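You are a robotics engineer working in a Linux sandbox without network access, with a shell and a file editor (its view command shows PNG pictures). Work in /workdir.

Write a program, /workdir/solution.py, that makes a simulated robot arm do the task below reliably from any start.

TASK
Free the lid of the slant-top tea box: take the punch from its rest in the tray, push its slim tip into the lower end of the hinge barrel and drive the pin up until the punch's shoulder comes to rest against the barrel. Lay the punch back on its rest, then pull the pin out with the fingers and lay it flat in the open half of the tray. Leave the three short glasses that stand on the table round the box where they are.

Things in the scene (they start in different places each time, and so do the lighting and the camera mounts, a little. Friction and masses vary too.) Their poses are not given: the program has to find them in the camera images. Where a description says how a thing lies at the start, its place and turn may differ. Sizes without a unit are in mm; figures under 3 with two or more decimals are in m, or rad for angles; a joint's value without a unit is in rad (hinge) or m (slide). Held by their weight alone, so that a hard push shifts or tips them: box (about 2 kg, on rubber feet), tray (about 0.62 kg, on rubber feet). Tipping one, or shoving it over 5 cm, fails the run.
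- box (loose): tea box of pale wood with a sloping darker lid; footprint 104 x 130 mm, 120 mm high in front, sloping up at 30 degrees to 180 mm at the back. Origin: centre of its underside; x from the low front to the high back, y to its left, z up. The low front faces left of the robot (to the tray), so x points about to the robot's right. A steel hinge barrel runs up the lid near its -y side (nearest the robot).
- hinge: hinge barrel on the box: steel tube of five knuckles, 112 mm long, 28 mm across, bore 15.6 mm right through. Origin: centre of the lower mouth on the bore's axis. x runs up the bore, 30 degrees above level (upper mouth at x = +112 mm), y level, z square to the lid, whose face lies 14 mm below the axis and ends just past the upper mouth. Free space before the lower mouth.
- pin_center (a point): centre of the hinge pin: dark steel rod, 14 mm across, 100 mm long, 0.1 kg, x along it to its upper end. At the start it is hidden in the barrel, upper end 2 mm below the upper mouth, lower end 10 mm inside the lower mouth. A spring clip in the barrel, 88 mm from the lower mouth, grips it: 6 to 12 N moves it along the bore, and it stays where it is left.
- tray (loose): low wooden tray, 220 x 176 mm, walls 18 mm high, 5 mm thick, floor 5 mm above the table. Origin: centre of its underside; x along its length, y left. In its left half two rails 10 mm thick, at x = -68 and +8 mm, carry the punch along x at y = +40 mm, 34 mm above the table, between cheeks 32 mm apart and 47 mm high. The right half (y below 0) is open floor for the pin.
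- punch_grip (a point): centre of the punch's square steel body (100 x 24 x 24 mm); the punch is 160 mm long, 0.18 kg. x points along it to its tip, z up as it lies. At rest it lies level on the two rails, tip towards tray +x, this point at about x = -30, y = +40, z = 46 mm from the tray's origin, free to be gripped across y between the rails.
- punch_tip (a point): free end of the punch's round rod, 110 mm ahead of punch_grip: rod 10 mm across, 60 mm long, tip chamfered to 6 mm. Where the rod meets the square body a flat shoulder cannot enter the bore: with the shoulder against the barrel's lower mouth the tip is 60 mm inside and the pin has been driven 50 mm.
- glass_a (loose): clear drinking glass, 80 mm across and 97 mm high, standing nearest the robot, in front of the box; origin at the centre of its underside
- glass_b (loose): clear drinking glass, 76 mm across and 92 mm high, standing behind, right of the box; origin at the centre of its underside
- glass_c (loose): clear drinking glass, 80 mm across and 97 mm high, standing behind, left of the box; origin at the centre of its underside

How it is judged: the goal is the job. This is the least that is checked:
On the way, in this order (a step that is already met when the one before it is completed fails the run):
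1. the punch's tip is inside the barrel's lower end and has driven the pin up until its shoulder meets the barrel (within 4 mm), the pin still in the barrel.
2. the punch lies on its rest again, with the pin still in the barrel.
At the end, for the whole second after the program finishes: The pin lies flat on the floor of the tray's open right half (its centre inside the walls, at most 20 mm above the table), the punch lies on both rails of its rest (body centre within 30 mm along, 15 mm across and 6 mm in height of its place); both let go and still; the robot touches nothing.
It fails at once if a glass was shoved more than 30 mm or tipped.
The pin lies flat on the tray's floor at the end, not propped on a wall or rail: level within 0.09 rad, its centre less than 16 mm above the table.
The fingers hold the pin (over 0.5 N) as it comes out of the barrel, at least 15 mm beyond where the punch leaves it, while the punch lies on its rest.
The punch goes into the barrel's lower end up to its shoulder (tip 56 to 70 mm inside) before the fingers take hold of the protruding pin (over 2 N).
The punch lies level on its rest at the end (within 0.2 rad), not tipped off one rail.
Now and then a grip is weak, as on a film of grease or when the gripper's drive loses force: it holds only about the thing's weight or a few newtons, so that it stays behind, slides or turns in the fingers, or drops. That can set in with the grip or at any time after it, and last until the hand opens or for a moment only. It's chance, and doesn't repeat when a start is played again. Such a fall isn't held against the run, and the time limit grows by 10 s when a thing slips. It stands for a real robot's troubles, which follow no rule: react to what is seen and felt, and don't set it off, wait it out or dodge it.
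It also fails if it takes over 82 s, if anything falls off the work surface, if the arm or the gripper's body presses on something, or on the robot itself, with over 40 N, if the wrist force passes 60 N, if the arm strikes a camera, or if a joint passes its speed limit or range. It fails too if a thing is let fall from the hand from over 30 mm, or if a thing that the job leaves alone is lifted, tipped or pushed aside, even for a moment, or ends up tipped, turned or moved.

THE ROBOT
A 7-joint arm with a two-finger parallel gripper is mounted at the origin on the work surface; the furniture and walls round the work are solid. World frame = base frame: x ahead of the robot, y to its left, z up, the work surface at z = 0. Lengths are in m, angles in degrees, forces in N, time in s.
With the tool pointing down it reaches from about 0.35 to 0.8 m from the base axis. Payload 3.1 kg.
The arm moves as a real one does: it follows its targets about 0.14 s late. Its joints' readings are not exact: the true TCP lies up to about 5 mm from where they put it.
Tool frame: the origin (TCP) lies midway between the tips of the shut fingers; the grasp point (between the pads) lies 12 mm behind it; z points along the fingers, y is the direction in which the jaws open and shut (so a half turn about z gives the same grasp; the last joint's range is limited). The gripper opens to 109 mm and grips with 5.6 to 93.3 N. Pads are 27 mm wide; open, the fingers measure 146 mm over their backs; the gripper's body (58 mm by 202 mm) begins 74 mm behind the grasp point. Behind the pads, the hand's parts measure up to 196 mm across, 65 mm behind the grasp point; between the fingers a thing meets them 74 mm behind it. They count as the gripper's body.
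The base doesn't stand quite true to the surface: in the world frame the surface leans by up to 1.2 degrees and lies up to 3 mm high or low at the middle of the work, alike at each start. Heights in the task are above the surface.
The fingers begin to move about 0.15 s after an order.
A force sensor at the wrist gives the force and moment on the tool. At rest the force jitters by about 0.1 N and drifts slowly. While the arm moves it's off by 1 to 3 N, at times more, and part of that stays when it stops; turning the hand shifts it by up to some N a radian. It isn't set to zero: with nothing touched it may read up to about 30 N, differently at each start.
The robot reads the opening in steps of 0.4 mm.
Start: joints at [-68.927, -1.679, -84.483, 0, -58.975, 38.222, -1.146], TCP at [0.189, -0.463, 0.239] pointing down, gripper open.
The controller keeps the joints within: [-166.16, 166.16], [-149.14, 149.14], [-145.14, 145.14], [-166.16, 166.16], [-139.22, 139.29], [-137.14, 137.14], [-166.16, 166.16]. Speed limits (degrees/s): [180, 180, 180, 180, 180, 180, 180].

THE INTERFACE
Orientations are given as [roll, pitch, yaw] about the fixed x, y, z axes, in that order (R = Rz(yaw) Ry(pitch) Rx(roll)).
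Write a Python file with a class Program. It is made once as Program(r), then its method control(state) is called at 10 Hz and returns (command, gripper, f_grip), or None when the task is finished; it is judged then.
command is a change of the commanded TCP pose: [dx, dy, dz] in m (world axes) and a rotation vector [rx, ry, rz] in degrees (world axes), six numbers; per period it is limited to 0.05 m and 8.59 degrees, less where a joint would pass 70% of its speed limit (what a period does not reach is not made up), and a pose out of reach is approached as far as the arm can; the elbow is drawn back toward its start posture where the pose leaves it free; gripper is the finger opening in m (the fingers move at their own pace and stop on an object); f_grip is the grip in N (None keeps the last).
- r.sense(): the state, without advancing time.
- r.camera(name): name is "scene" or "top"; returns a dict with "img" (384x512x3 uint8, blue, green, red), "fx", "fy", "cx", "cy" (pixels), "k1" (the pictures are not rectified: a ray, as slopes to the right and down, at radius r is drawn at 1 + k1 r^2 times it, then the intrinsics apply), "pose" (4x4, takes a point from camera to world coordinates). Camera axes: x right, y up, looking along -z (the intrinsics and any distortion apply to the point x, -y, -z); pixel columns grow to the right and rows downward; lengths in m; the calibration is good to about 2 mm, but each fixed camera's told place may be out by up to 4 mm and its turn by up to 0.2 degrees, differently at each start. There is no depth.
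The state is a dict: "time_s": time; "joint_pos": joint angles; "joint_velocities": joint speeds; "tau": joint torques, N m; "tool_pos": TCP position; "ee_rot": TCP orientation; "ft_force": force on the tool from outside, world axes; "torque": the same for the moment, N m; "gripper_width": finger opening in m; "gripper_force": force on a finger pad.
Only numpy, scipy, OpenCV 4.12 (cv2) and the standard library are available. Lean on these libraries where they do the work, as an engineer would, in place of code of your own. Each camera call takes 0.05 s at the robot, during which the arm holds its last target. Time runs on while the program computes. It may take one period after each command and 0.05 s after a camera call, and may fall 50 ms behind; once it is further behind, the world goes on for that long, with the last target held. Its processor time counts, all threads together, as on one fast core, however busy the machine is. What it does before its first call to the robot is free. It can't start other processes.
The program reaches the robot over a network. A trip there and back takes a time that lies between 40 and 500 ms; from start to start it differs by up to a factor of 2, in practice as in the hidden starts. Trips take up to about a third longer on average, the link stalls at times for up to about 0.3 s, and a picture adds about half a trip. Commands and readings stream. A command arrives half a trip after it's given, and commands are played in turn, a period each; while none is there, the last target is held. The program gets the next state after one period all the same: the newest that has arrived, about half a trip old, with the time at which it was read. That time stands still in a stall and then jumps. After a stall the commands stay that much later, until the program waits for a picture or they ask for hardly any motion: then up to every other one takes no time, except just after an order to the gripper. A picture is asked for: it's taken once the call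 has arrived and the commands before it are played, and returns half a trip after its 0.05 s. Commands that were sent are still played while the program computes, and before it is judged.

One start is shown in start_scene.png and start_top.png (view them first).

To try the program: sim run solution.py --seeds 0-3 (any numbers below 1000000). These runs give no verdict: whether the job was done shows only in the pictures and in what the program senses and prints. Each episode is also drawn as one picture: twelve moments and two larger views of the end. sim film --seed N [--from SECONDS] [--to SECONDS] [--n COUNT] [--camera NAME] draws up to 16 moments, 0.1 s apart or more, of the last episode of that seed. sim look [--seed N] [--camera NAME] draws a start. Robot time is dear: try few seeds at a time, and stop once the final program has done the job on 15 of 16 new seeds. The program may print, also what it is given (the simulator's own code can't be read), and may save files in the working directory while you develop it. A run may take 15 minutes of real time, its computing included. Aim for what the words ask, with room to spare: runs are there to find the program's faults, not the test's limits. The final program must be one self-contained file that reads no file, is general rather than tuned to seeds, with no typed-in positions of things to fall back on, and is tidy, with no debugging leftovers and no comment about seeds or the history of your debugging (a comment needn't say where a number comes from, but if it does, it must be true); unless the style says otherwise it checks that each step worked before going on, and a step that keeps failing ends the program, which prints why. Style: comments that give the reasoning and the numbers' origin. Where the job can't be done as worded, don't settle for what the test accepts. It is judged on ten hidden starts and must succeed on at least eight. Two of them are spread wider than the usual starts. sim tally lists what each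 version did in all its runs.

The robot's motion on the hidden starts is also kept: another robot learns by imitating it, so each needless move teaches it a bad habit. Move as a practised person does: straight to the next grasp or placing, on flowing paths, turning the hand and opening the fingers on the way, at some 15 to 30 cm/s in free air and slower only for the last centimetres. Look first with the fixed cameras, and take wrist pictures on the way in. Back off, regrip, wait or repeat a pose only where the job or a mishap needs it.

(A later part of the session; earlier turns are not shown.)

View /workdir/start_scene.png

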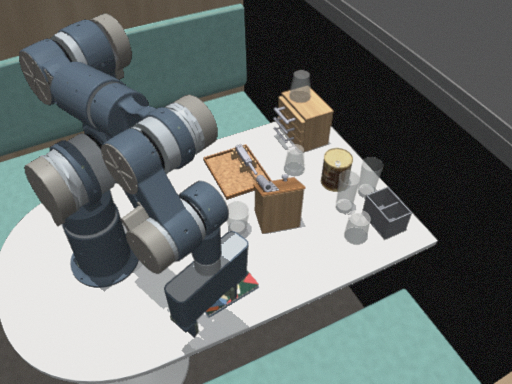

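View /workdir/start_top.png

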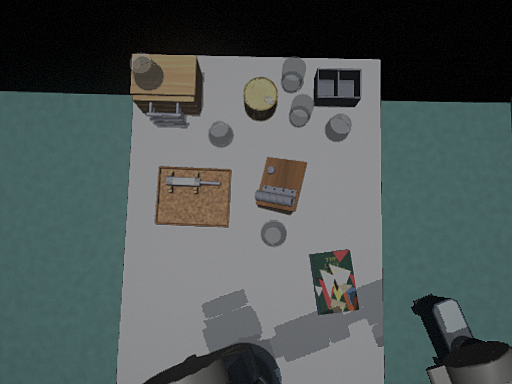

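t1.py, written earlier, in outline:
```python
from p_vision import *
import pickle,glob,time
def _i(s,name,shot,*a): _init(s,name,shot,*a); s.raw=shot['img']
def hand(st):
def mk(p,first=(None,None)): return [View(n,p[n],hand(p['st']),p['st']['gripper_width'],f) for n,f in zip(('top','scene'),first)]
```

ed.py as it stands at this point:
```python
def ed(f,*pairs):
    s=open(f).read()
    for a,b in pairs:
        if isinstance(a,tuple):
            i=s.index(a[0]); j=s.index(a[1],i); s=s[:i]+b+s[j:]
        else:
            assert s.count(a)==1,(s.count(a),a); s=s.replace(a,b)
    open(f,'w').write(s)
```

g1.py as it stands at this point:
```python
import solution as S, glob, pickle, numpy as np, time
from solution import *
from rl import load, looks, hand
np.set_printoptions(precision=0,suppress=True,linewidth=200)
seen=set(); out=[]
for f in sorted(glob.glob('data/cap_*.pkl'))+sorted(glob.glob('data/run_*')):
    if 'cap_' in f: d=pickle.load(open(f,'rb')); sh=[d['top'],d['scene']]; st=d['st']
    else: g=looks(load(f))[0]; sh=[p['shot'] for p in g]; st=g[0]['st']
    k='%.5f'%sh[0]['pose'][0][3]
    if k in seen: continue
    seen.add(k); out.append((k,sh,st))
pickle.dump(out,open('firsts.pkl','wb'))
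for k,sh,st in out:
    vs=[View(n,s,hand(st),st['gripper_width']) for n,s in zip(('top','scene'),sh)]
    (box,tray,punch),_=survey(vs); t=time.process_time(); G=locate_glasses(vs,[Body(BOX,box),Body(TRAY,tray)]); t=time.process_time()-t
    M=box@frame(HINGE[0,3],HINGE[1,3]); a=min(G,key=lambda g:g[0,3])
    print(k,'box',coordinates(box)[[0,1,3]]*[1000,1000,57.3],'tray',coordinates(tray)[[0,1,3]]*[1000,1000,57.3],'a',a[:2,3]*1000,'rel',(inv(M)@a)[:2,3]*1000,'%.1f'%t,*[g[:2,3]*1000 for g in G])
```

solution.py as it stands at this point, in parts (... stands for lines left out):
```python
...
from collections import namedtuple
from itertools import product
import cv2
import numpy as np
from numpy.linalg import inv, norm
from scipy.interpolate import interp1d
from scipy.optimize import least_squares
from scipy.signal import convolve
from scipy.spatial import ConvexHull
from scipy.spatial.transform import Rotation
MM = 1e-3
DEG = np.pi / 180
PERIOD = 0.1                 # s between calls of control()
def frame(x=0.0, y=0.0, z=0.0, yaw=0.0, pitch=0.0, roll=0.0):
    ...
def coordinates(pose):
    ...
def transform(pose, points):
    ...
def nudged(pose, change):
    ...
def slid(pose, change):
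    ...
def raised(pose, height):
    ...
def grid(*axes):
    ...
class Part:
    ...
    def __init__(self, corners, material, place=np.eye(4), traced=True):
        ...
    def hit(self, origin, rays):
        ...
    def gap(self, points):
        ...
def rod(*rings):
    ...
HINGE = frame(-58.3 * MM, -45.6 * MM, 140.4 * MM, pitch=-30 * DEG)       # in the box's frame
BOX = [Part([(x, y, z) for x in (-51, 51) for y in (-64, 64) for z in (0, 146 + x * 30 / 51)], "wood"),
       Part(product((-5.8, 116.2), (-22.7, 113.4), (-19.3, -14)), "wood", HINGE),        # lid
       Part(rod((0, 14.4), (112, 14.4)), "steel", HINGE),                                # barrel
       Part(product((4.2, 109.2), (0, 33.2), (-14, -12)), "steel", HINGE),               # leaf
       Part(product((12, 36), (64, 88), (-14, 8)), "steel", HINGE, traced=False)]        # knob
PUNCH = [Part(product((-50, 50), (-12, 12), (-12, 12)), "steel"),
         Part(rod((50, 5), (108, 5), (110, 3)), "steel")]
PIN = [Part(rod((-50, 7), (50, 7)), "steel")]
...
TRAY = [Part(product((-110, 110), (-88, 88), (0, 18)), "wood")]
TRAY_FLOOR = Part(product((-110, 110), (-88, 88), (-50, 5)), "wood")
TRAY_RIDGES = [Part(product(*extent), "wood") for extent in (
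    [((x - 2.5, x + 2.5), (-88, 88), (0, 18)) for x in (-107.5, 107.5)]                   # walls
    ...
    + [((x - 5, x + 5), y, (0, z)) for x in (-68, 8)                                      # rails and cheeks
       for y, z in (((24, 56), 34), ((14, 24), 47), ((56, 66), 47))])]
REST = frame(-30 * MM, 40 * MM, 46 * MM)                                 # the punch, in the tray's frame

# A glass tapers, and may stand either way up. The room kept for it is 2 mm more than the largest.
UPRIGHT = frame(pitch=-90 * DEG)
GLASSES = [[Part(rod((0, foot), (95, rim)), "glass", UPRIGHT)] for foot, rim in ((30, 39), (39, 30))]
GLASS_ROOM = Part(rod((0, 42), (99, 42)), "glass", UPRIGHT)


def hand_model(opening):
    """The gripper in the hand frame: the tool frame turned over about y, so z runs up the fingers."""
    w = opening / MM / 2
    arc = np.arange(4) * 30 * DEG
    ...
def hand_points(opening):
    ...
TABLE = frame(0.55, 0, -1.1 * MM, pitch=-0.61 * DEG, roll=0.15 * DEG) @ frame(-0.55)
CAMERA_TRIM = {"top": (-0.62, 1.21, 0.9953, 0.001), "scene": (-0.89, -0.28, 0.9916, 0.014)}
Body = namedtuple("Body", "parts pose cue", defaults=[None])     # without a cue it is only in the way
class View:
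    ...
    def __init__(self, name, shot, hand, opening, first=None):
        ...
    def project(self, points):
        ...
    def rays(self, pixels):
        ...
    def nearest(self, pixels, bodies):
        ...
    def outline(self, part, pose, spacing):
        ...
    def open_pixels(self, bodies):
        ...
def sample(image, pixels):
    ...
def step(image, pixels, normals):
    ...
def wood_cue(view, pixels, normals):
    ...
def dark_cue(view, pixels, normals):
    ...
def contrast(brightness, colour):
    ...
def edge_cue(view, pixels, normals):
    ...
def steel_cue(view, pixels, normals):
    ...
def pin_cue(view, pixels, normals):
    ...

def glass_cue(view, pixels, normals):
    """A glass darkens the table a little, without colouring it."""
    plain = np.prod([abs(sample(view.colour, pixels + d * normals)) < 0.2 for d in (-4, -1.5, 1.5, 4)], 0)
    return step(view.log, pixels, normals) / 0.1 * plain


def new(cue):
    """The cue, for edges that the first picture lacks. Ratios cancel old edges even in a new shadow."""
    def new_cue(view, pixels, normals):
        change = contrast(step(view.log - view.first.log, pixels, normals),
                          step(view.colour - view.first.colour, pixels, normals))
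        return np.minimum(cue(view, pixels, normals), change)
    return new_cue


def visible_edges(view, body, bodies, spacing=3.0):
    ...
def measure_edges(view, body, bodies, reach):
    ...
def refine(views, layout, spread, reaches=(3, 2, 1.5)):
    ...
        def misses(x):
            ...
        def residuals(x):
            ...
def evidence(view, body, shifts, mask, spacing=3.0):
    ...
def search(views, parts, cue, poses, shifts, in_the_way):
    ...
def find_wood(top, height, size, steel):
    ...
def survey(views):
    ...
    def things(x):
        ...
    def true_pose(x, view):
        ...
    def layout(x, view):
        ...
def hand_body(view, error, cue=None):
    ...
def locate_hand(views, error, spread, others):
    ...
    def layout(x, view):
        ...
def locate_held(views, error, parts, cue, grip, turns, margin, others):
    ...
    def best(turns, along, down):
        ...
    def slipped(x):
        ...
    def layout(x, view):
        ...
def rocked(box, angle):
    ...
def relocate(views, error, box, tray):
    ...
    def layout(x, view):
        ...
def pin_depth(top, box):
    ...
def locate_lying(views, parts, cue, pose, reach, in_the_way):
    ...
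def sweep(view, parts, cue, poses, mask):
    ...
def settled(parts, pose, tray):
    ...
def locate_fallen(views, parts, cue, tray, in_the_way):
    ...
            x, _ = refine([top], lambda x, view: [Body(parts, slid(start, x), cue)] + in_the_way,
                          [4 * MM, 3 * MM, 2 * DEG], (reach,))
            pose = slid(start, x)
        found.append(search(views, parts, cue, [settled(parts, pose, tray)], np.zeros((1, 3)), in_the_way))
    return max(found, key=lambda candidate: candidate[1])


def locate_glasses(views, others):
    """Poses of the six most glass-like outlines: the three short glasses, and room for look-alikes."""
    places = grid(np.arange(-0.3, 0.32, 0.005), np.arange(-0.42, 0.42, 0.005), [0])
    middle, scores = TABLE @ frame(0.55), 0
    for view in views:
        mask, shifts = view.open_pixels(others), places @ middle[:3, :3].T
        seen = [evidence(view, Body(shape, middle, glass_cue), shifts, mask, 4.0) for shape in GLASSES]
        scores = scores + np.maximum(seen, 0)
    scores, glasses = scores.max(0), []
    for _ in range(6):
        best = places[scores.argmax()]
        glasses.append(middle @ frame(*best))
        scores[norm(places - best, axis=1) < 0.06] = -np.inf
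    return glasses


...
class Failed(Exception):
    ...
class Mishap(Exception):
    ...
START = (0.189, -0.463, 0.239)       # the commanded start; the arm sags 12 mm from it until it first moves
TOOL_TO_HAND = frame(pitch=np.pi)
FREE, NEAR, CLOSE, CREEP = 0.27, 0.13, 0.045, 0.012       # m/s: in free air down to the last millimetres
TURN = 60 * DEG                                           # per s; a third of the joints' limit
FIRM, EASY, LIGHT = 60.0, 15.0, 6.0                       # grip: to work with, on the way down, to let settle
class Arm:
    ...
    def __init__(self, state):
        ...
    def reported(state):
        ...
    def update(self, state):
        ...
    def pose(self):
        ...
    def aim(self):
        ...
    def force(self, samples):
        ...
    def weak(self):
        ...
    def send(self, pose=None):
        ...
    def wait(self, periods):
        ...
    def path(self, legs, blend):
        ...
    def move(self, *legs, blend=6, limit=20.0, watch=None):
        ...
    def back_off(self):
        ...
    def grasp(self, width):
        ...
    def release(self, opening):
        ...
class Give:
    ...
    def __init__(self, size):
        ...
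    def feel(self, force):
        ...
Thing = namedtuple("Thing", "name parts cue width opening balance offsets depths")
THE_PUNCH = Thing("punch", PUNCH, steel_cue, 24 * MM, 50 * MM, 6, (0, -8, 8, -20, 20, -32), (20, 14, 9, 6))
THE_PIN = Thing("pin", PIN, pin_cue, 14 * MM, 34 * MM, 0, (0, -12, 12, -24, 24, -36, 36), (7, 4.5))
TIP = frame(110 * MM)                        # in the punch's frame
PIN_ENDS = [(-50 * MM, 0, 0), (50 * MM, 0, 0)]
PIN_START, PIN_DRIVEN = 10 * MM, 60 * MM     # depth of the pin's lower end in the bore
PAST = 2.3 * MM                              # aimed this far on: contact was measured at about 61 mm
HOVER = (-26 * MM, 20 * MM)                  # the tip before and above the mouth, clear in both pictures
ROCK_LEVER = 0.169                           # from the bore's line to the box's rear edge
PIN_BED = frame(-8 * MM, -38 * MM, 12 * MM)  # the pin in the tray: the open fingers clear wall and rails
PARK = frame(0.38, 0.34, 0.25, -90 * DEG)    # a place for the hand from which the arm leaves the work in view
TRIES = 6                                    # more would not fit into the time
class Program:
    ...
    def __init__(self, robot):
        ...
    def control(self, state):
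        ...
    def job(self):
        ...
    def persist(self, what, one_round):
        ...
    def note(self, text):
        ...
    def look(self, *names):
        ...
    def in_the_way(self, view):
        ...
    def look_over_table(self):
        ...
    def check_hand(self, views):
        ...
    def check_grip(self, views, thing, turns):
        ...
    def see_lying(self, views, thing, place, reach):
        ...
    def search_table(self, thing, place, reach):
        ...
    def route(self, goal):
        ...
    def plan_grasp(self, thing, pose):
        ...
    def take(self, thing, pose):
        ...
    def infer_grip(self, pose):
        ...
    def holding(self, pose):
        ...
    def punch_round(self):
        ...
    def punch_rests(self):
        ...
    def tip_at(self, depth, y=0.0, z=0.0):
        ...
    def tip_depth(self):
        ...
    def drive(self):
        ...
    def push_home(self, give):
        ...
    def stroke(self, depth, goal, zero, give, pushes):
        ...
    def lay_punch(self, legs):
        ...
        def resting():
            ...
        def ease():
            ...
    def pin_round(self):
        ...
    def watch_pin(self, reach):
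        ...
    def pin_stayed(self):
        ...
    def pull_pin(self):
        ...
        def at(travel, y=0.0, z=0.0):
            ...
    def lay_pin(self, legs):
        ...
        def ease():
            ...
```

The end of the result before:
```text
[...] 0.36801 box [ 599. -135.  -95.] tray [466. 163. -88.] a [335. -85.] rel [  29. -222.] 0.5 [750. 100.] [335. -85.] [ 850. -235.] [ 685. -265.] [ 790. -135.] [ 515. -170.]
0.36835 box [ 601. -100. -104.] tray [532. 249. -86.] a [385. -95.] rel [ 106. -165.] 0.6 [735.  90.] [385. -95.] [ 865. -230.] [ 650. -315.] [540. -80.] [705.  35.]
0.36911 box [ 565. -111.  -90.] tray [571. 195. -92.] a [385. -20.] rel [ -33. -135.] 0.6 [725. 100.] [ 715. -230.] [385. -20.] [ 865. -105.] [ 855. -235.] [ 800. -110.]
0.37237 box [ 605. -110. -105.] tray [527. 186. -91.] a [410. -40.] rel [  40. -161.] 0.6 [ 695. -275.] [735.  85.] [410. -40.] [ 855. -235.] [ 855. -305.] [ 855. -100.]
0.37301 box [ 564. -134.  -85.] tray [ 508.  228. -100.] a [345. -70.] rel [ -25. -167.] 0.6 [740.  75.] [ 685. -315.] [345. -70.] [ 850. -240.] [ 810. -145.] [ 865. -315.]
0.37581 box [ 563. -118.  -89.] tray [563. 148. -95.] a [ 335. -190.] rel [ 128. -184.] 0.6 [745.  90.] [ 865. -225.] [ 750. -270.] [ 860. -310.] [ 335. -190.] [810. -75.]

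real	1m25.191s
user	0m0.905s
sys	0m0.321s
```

```bash
cd /workdir && nproc; (for s in $(seq 1010 1090); do p=$(sim look --seed $s --camera top | sed 's/picture: //'); mv $p looks/top_$s.png; done) > /dev/null 2>&1 &
cd /workdir; cat > g2.py <<'E'
import pickle, numpy as np, time
from solution import *
from t1 import hand
np.set_printoptions(precision=0,suppress=True,linewidth=200)
ims=[]
for k,sh,st in pickle.load(open('firsts.pkl','rb')):
    vs=[View(n,s,hand(st),st['gripper_width']) for n,s in zip(('top','scene'),sh)]
    (box,tray,punch),_=survey(vs); others=[Body(BOX,box),Body(TRAY,tray)]
    places = grid(np.arange(-0.3, 0.32, 0.005), np.arange(-0.42, 0.42, 0.005), [0]); middle=TABLE@frame(.55); sc=[]
    for view in vs:
        mask, shifts = view.open_pixels(others), places @ middle[:3, :3].T
        sc.append([evidence(view, Body(shape, middle, glass_cue), shifts, mask, 4.0) for shape in GLASSES])
    sc=np.array(sc); S=np.maximum(sc,0).sum(0); s=S.max(0); s[places[:,0]>.12]=-9; out=[]
    W=transform(middle,places)
    s[BOX[0].gap(transform(inv(box),W+[0,0,.02]))<.03]=-9; s[TRAY[0].gap(transform(inv(tray),W+[0,0,.01]))<.025]=-9
    for n in range(3):
        j=s.argmax(); q=S[:,j].argmax(); out+=[W[j,:2]*1000,q,sc[:,q,j]]; s[norm(places-places[j],axis=1)<.06]=-9
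        if n==0:
            c=[]
            for v,x in zip(vs,sh):
                u,w=v.project(W[j]+[0,0,.05]).astype(int); im=cv2.resize(x['img'][w-30:w+30,u-30:u+30],None,fx=2.5,fy=2.5,interpolation=cv2.INTER_CUBIC)
                for a in v.outline(GLASSES[q][0],middle@frame(*places[j]),5)[1]: cv2.circle(im,tuple(((a-[u-30,w-30]+.5)*2.5).astype(int)),1,(0,0,255),-1)
                c.append(im)
            ims.append(np.hstack(c))
    print(k,*out)
ims.append(ims[0]*0)
cv2.imwrite('z.png',np.vstack([np.hstack(ims[i:i+5]) for i in range(0,30,5)]))
E
OMP_NUM_THREADS=1 OPENBLAS_NUM_THREADS=1 python g2.py
```

View /workdir/z.png

```text
4
0.34216 [380.   0.] 0 [ 48. -30.] [ 515. -170.] 0 [-15.  10.] [ 250. -420.] 0 [-33. -34.]
0.34482 [385. -50.] 1 [50.  1.] [415. 320.] 1 [-32.  24.] [300. 325.] 1 [-32.  15.]
0.34577 [410. -50.] 1 [26. 28.] [ 300. -130.] 1 [-27.  20.] [ 295. -275.] 1 [-27.  17.]
0.34621 [355.   5.] 0 [ 35. -15.] [ 295. -130.] 0 [-34.  13.] [340. -60.] 0 [-28.   9.]
0.34818 [415. -75.] 1 [ 34. -16.] [ 625. -305.] 1 [21.  9.] [ 340. -130.] 0 [ 15. -32.]
0.34860 [350. -70.] 0 [ 47. -26.] [ 665. -275.] 0 [-29.  10.] [ 345. -230.] 1 [  6. -38.]
0.35138 [420. -25.] 1 [46. 24.] [255. 340.] 1 [-31.   5.] [665.  20.] 0 [-32.   2.]
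0.35444 [315. -70.] 0 [ 46. -26.] [ 300. -145.] 1 [-29.  15.] [ 340. -250.] 0 [-22.  10.]
0.35472 [365.  10.] 0 [ 44. -32.] [375. -50.] 1 [ 36. -31.] [ 665. -330.] 0 [ 8. 14.]
0.35819 [345. -65.] 0 [48. -3.] [ 310. -135.] 0 [-31.  15.] [ 370. -215.] 1 [ 10. -11.]
0.36827 [405. -90.] 0 [ 50. -12.] [400. 365.] 1 [-33.  19.] [ 385. -160.] 0 [-25.  17.]
0.36985 [355. -80.] 0 [ 50. -19.] [ 645. -355.] 0 [-29.  16.] [ 665. -290.] 0 [ 11. -23.]
0.37027 [350. -35.] 0 [ 50. -30.] [575.  30.] 1 [-31.   4.] [540. -35.] 0 [-32.   1.]
0.37056 [ 345. -100.] 1 [ 48. -22.] [ 250. -420.] 0 [-33. -35.] [ 250. -360.] 0 [-28. -37.]
0.37243 [400. -20.] 1 [50. 22.] [ 305. -130.] 0 [-33.  21.] [ 345. -235.] 0 [-35.  17.]
0.33977 [340. -65.] 0 [44. -4.] [ 310. -125.] 1 [-31.  13.] [ 345. -260.] 1 [-28.  11.]
0.34219 [380. -30.] 1 [50. -8.] [ 660. -240.] 0 [ 33. -12.] [665.  15.] 0 [-34.  20.]
0.34468 [365. -75.] 1 [ 48. -14.] [ 665. -265.] 0 [ 25. -12.] [ 660. -325.] 0 [-32.   9.]
0.34981 [340. -20.] 0 [ 50. -33.] [575.   5.] 1 [-20.   1.] [ 250. -420.] 0 [-34. -29.]
0.35022 [405. -50.] 1 [ 43. -19.] [ 395. -120.] 0 [-23.   5.] [330. -10.] 1 [  3. -32.]
0.35185 [ 395. -110.] 0 [ 32. -28.] [ 400. -235.] 1 [ 20. -27.] [ 575. -285.] 0 [ 18. -18.]
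0.35296 [345. -35.] 1 [ 30. -12.] [ 470. -355.] 0 [18. -7.] [ 340. -245.] 1 [-23.  18.]
0.35684 [360. -90.] 1 [ 47. -31.] [ 665. -295.] 0 [-28.   5.] [265. 315.] 1 [-30.   1.]
0.36801 [335. -85.] 0 [ 47. -22.] [ 645. -325.] 0 [-27.  11.] [ 360. -185.] 0 [  8. -14.]
0.36835 [385. -95.] 1 [ 47. -12.] [ 650. -315.] 0 [40.  2.] [ 615. -365.] 0 [-27.   2.]
0.36911 [385. -20.] 0 [ 49. -15.] [665.   5.] 0 [-33.  16.] [ 665. -295.] 0 [-33.   8.]
0.37237 [410. -40.] 1 [50.  4.] [370. 310.] 1 [-32.  20.] [325. -85.] 0 [-33.  16.]
0.37301 [345. -70.] 0 [42. -5.] [ 300. -280.] 0 [-33.  14.] [ 305. -150.] 0 [-33.  11.]
0.37581 [ 335. -190.] 0 [ 19. -31.] [ 380. -135.] 1 [ 17. -38.] [330.  40.] 1 [  7. -34.]
```

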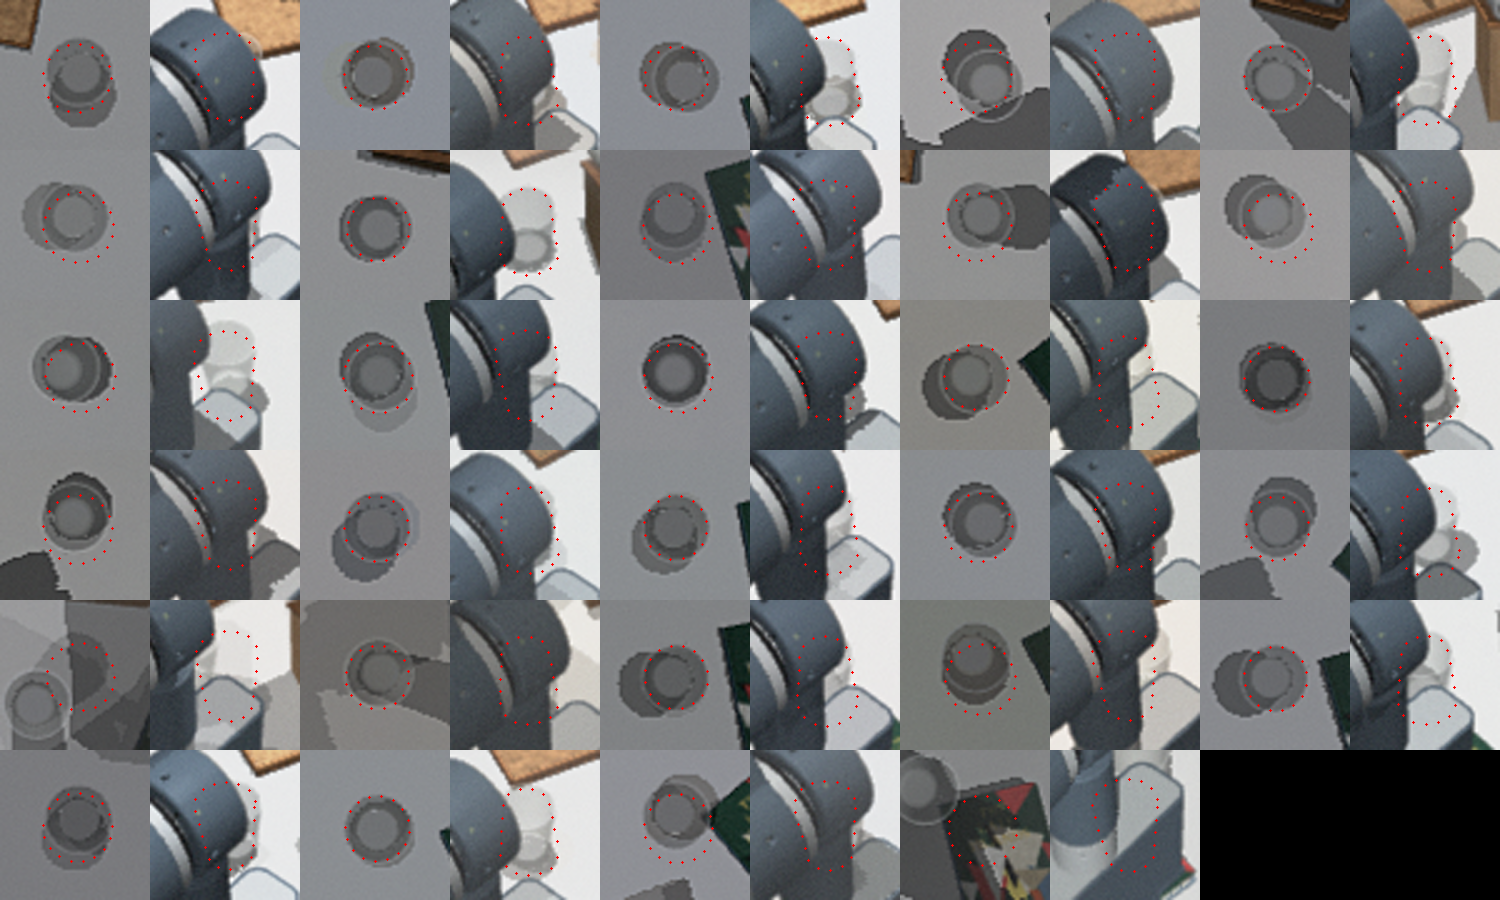

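```bash
cd /workdir && python - <<'E'
import pickle, numpy as np, cv2
from solution import *
from t1 import hand
P={'0.34216':(380,0),'0.34482':(385,-50),'0.34621':(355,5),'0.34818':(415,-75),'0.35138':(420,-25),'0.35819':(345,-65),'0.35185':(365,-65),'0.37581':(380,-135),'0.35296':(345,-35),'0.34219':(380,-30),'0.37301':(360,-70),'0.37243':(400,-20)}
ims=[]
for k,sh,st in pickle.load(open('firsts.pkl','rb')):
    if k not in P: continue
    v=View('top',sh[0],hand(st),.1); u,w=v.project(np.r_[P[k],50]*MM).astype(int); im=sh[0]['img'][w-24:w+24,u-24:u+24].astype(float)
    ims.append(cv2.resize(np.clip((im-50)*2,0,255).astype(np.uint8),None,fx=8,fy=8,interpolation=cv2.INTER_NEAREST)); print(v.pose[:3,3],v.focal)
cv2.imwrite('z.png',np.vstack([np.hstack(ims[i:i+4]) for i in range(0,12,4)]))
E
```

View /workdir/z.png

```text
[ 0.34 -0.04  1.44] [473.11 473.11]
[ 0.34 -0.03  1.44] [473.11 473.11]
[ 0.35 -0.04  1.42] [473.11 473.11]
[ 0.35 -0.04  1.42] [473.11 473.11]
[ 0.35 -0.04  1.45] [473.11 473.11]
[ 0.36 -0.04  1.45] [473.11 473.11]
[ 0.37 -0.02  1.42] [473.11 473.11]
[ 0.34 -0.04  1.42] [473.11 473.11]
[ 0.35 -0.02  1.44] [473.11 473.11]
[ 0.35 -0.03  1.45] [473.11 473.11]
[ 0.37 -0.04  1.45] [473.11 473.11]
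[ 0.38 -0.03  1.44] [473.11 473.11]
```

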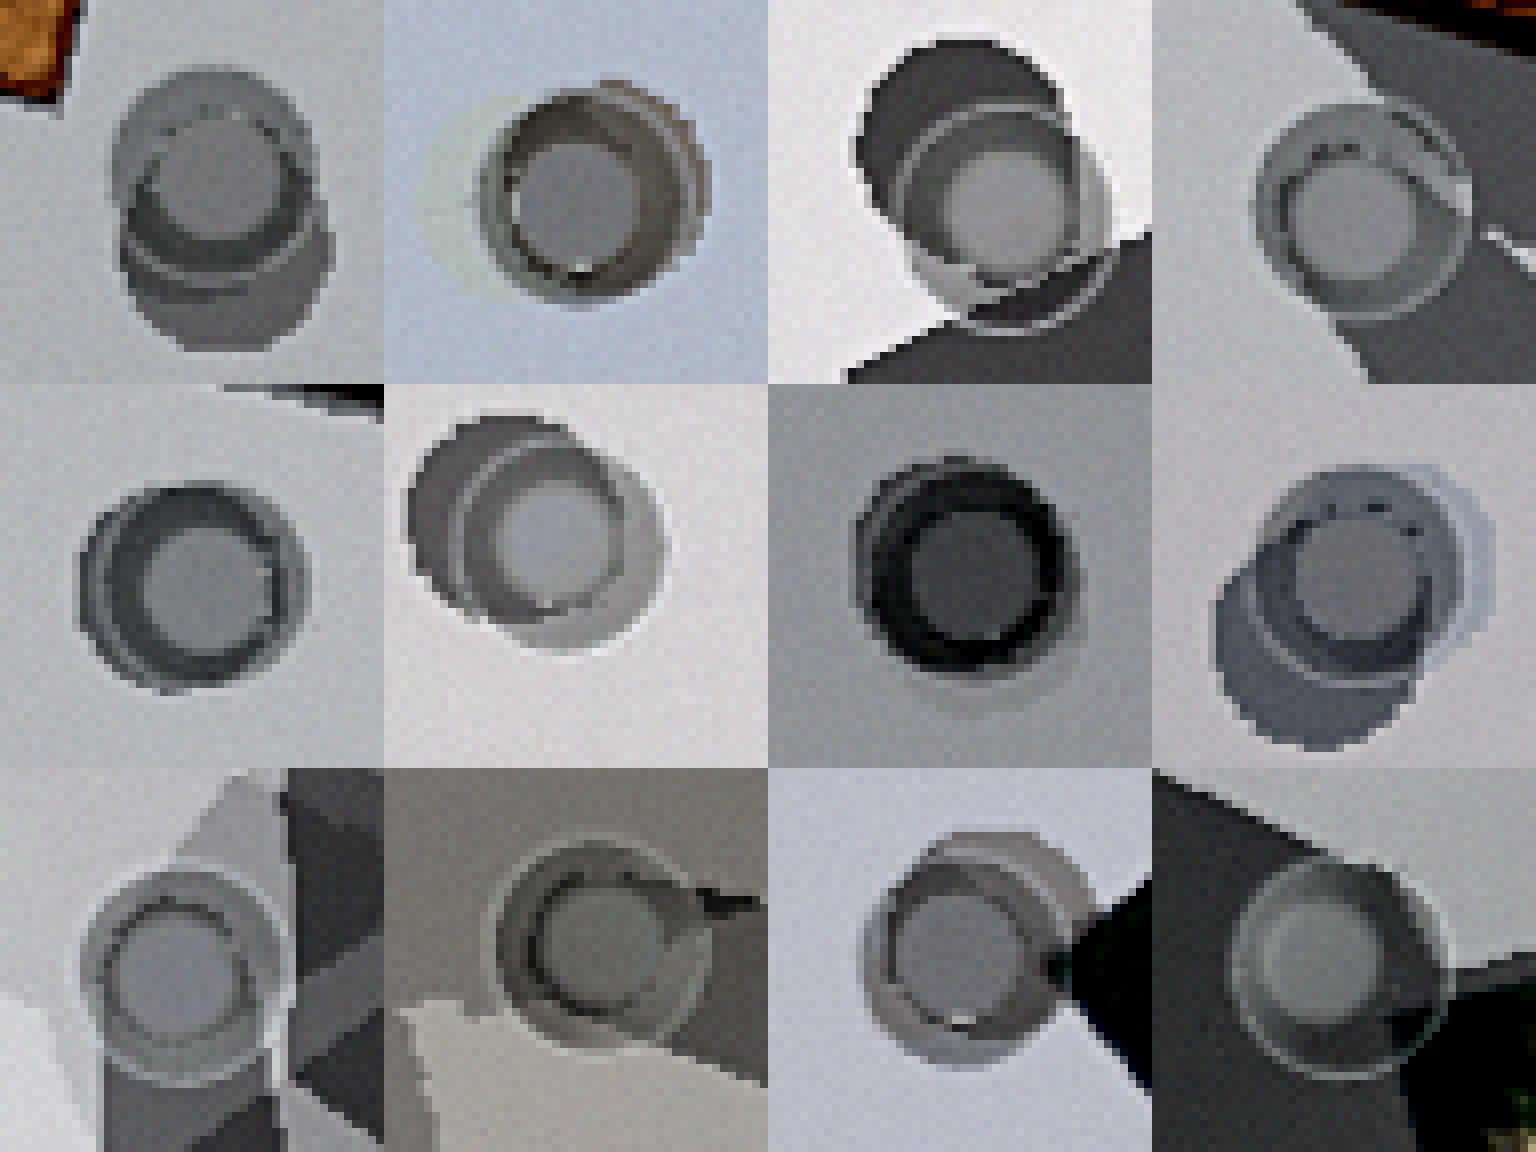

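```bash
cd /workdir && cp solution.py v13.bak && python - <<'E'
from ed import ed
ed('solution.py',
("def locate_glasses(views, others):",'''def locate_near_glass(top, others):
    """Pose of the glass in front of the box, or None. Its light foot tells it from its own shadow."""
    places, middle = grid(np.arange(-0.3, 0, 0.003), np.arange(-0.25, 0.15, 0.003), [0]), TABLE @ frame(0.55)
    mask, shifts = top.open_pixels(others), places @ middle[:3, :3].T
    scores = sum(weight * evidence(top, Body([disc], middle @ frame(z=height), cue), shifts, mask, 2.0)
                 for weight, disc, height, cue in ((2, GLASS_FOOT, 15 * MM, foot_cue), (1, GLASS_RIM, 97 * MM, rim_cue)))
    DBG.append((scores, places))
    return middle @ frame(*places[scores.argmax()]) if scores.max() > 0 else None


DBG = []
def locate_glasses(views, others):'''),
("def new(cue):",'''def foot_cue(view, pixels, normals):
    """From above, the thick foot of an upright glass is lighter than the wall round it."""
    return -step(view.log, pixels, normals) / 0.06


def rim_cue(view, pixels, normals):
    """Its rim is darker than the lit table and lighter than a shadow."""
    return abs(step(view.log, pixels, normals)) / 0.06


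def new(cue):'''),
("GLASS_ROOM = Part(",'''GLASS_FOOT, GLASS_RIM = ([Part(rod((-0.1, r), (0, r)), "glass", UPRIGHT)] for r in (23.5, 40))   # foot: measured
GLASS_ROOM = Part('''),("Body([disc], middle","Body(disc, middle"))
E
cat > g3.py <<'E'
import pickle, numpy as np, time, glob
from solution import *
from t1 import hand
np.set_printoptions(precision=0,suppress=True,linewidth=200)
ims=[]; F=pickle.load(open('firsts.pkl','rb'))
def show(v,img,g,k):
    u,w=v.project(g[:3,3]+[0,0,.05]).astype(int); im=cv2.resize(img[w-24:w+24,u-24:u+24],None,fx=3,fy=3,interpolation=cv2.INTER_CUBIC)
    for P,h in((GLASS_FOOT,.015),(GLASS_RIM,.097)):
        for a in v.outline(P[0],g@frame(z=h),5)[1]: cv2.circle(im,tuple(((a-[u-24,w-24]+.5)*3).astype(int)),1,(0,0,255),-1)
    cv2.putText(im,k,(2,12),0,.4,(0,255,255)); ims.append(im)
def rep(k,v,img,box,tray):
    t=time.process_time(); g=locate_near_glass(v,[Body(BOX,box),Body(TRAY,tray)]); t=time.process_time()-t; s,p=DBG[-1]; j=s.argmax()
    d=norm(p-p[j],axis=1); rel=(inv(box@frame(HINGE[0,3],HINGE[1,3]))@g)[:2,3]*1000
    print(k,g[:2,3]*1000,'rel',rel,'score %.0f other %.0f  t %.2f'%(s[j],s[d>.012].max(),t),'<<<<' if rel[1]>-95 else ''); show(v,img,g,k)
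for k,sh,st in F:
    vs=[View(n,s,hand(st),st['gripper_width']) for n,s in zip(('top','scene'),sh)]
    (box,tray,punch),_=survey(vs); rep(k,vs[0],sh[0]['img'],box,tray)
pose=np.mean([sh[0]['pose'] for _,sh,_ in F],0); pose[:3,:3]=Rotation.from_matrix(pose[:3,:3]).as_matrix()
for f in sorted(glob.glob('looks/*')):
    img=cv2.imread(f); v=View('top',dict(F[0][1][0],img=img,pose=pose),np.eye(4),.1)
    box=find_wood(v,155,(108,136),(-60,38,-60,-13)); tray=find_wood(v,18,(220,176),(-80,20,28,52))
    x,_=refine([v],lambda x,view:[Body(BOX,slid(box,x),wood_cue)],[.02,.02,.1],(5,3,2)); rep(f[10:-4],v,img,slid(box,x),tray)
while len(ims)%12: ims.append(ims[0]*0)
cv2.imwrite('z.png',np.vstack([np.hstack(ims[i:i+12]) for i in range(0,len(ims),12)]))
E
OMP_NUM_THREADS=1 OPENBLAS_NUM_THREADS=1 python g3.py
```

View /workdir/z.png

```text
0.34216 [385.  -4.] rel [ -95. -155.] score 98 other 70  t 0.17 
0.34482 [385. -46.] rel [  -4. -129.] score 106 other 66  t 0.11 
0.34577 [409. -58.] rel [  53. -147.] score 99 other 72  t 0.13 
0.34621 [352.  -7.] rel [-103. -171.] score 107 other 82  t 0.17 
0.34818 [409. -73.] rel [ 62. -99.] score 105 other 75  t 0.13 
0.34860 [361. -67.] rel [ 100. -182.] score 110 other 62  t 0.13 
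0.35138 [421. -25.] rel [  34. -103.] score 105 other 69  t 0.12 
0.35444 [331. -67.] rel [  21. -210.] score 108 other 61  t 0.12 
0.35472 [379.   5.] rel [ -22. -163.] score 105 other 82  t 0.13 
0.35819 [361. -58.] rel [  37. -212.] score 107 other 72  t 0.12 
0.36827 [415. -76.] rel [  55. -135.] score 109 other 76  t 0.18 
0.36985 [358. -82.] rel [  91. -199.] score 107 other 73  t 0.13 
0.37027 [358. -34.] rel [ -46. -138.] score 109 other 74  t 0.13 
0.37056 [346. -88.] rel [   6. -182.] score 108 other 73  t 0.10 
0.37243 [397. -19.] rel [  27. -151.] score 111 other 67  t 0.13 
0.33977 [355. -61.] rel [  80. -174.] score 107 other 75  t 0.13 
0.34219 [379. -28.] rel [  69. -182.] score 107 other 70  t 0.13 
0.34468 [364. -70.] rel [ -17. -170.] score 93 other 66  t 0.20 
0.34981 [346. -25.] rel [  66. -186.] score 108 other 74  t 0.14 
0.35022 [412. -52.] rel [ -35. -107.] score 109 other 69  t 0.14 
0.35185 [364. -61.] rel [ -16. -148.] score 105 other 79  t 0.13 
0.35296 [352. -37.] rel [  50. -202.] score 94 other 84  t 0.14 
0.35684 [358. -82.] rel [  43. -193.] score 102 other 75  t 0.14 
0.36801 [358. -79.] rel [  22. -199.] score 110 other 72  t 0.15 
0.36835 [385. -88.] rel [ 100. -167.] score 108 other 66  t 0.18 
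0.36911 [394. -22.] rel [ -31. -126.] score 101 other 59  t 0.14 
0.37237 [409. -40.] rel [  40. -162.] score 110 other 62  t 0.11 
0.37301 [361. -70.] rel [ -23. -151.] score 100 other 66  t 0.09 
0.37581 [ 382. -121.] rel [  59. -136.] score 108 other 71  t 0.10 
1000 [358. -70.] rel [  39. -169.] score 107 other 66  t 0.10 
1001 [343. -25.] rel [-111. -163.] score 92 other 45  t 0.13 
1002 [328. -34.] rel [ -39. -183.] score 104 other 78  t 0.10 
1003 [403. -70.] rel [ -7. -99.] score 105 other 75  t 0.11 
1004 [397.  14.] rel [-87. -92.] score 103 other 74  t 0.12 <<<<
1005 [337. -97.] rel [  46. -151.] score 109 other 71  t 0.14 
1006 [361.   2.] rel [   8. -184.] score 106 other 73  t 0.14 
1007 [412. -85.] rel [ 64. -95.] score 96 other 67  t 0.10 <<<<
1008 [379. -58.] rel [ -14. -118.] score 104 other 80  t 0.13 
1009 [367. -22.] rel [   5. -154.] score 107 other 76  t 0.11 
1010 [370. -52.] rel [ -45. -111.] score 104 other 53  t 0.15 
1011 [ 358. -139.] rel [ 125. -157.] score 106 other 42  t 0.12 
1012 [ 325. -100.] rel [  26. -168.] score 108 other 71  t 0.14 
1013 [391. -79.] rel [ -14. -158.] score 101 other 57  t 0.13 
1014 [370.  29.] rel [-112. -107.] score 107 other 75  t 0.11 
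1015 [388. -55.] rel [  63. -118.] score 108 other 78  t 0.14 
1016 [412. -40.] rel [ -10. -113.] score 99 other 74  t 0.12 
1017 [ 379. -121.] rel [  78. -163.] score 108 other 63  t 0.15 
1018 [361. -85.] rel [  -7. -169.] score 109 other 74  t 0.14 
1019 [ 373. -103.] rel [  20. -147.] score 102 other 60  t 0.14 
1020 [415. -25.] rel [ -48. -113.] score 99 other 60  t 0.13 
1021 [394.  -1.] rel [ -25. -164.] score 105 other 75  t 0.12 
1022 [337. -61.] rel [  21. -139.] score 107 other 69  t 0.13 
1023 [385. -76.] rel [  20. -130.] score 105 other 79  t 0.14 
1024 [364. -22.] rel [ -93. -142.] score 104 other 73  t 0.12 
1025 [388. -22.] rel [ -14. -178.] score 109 other 74  t 0.07 
1026 [340.  26.] rel [   0. -183.] score 108 other 64  t 0.10 
113 [445. -22.] rel [-57. -60.] score 107 other 63  t 0.10 <<<<
```

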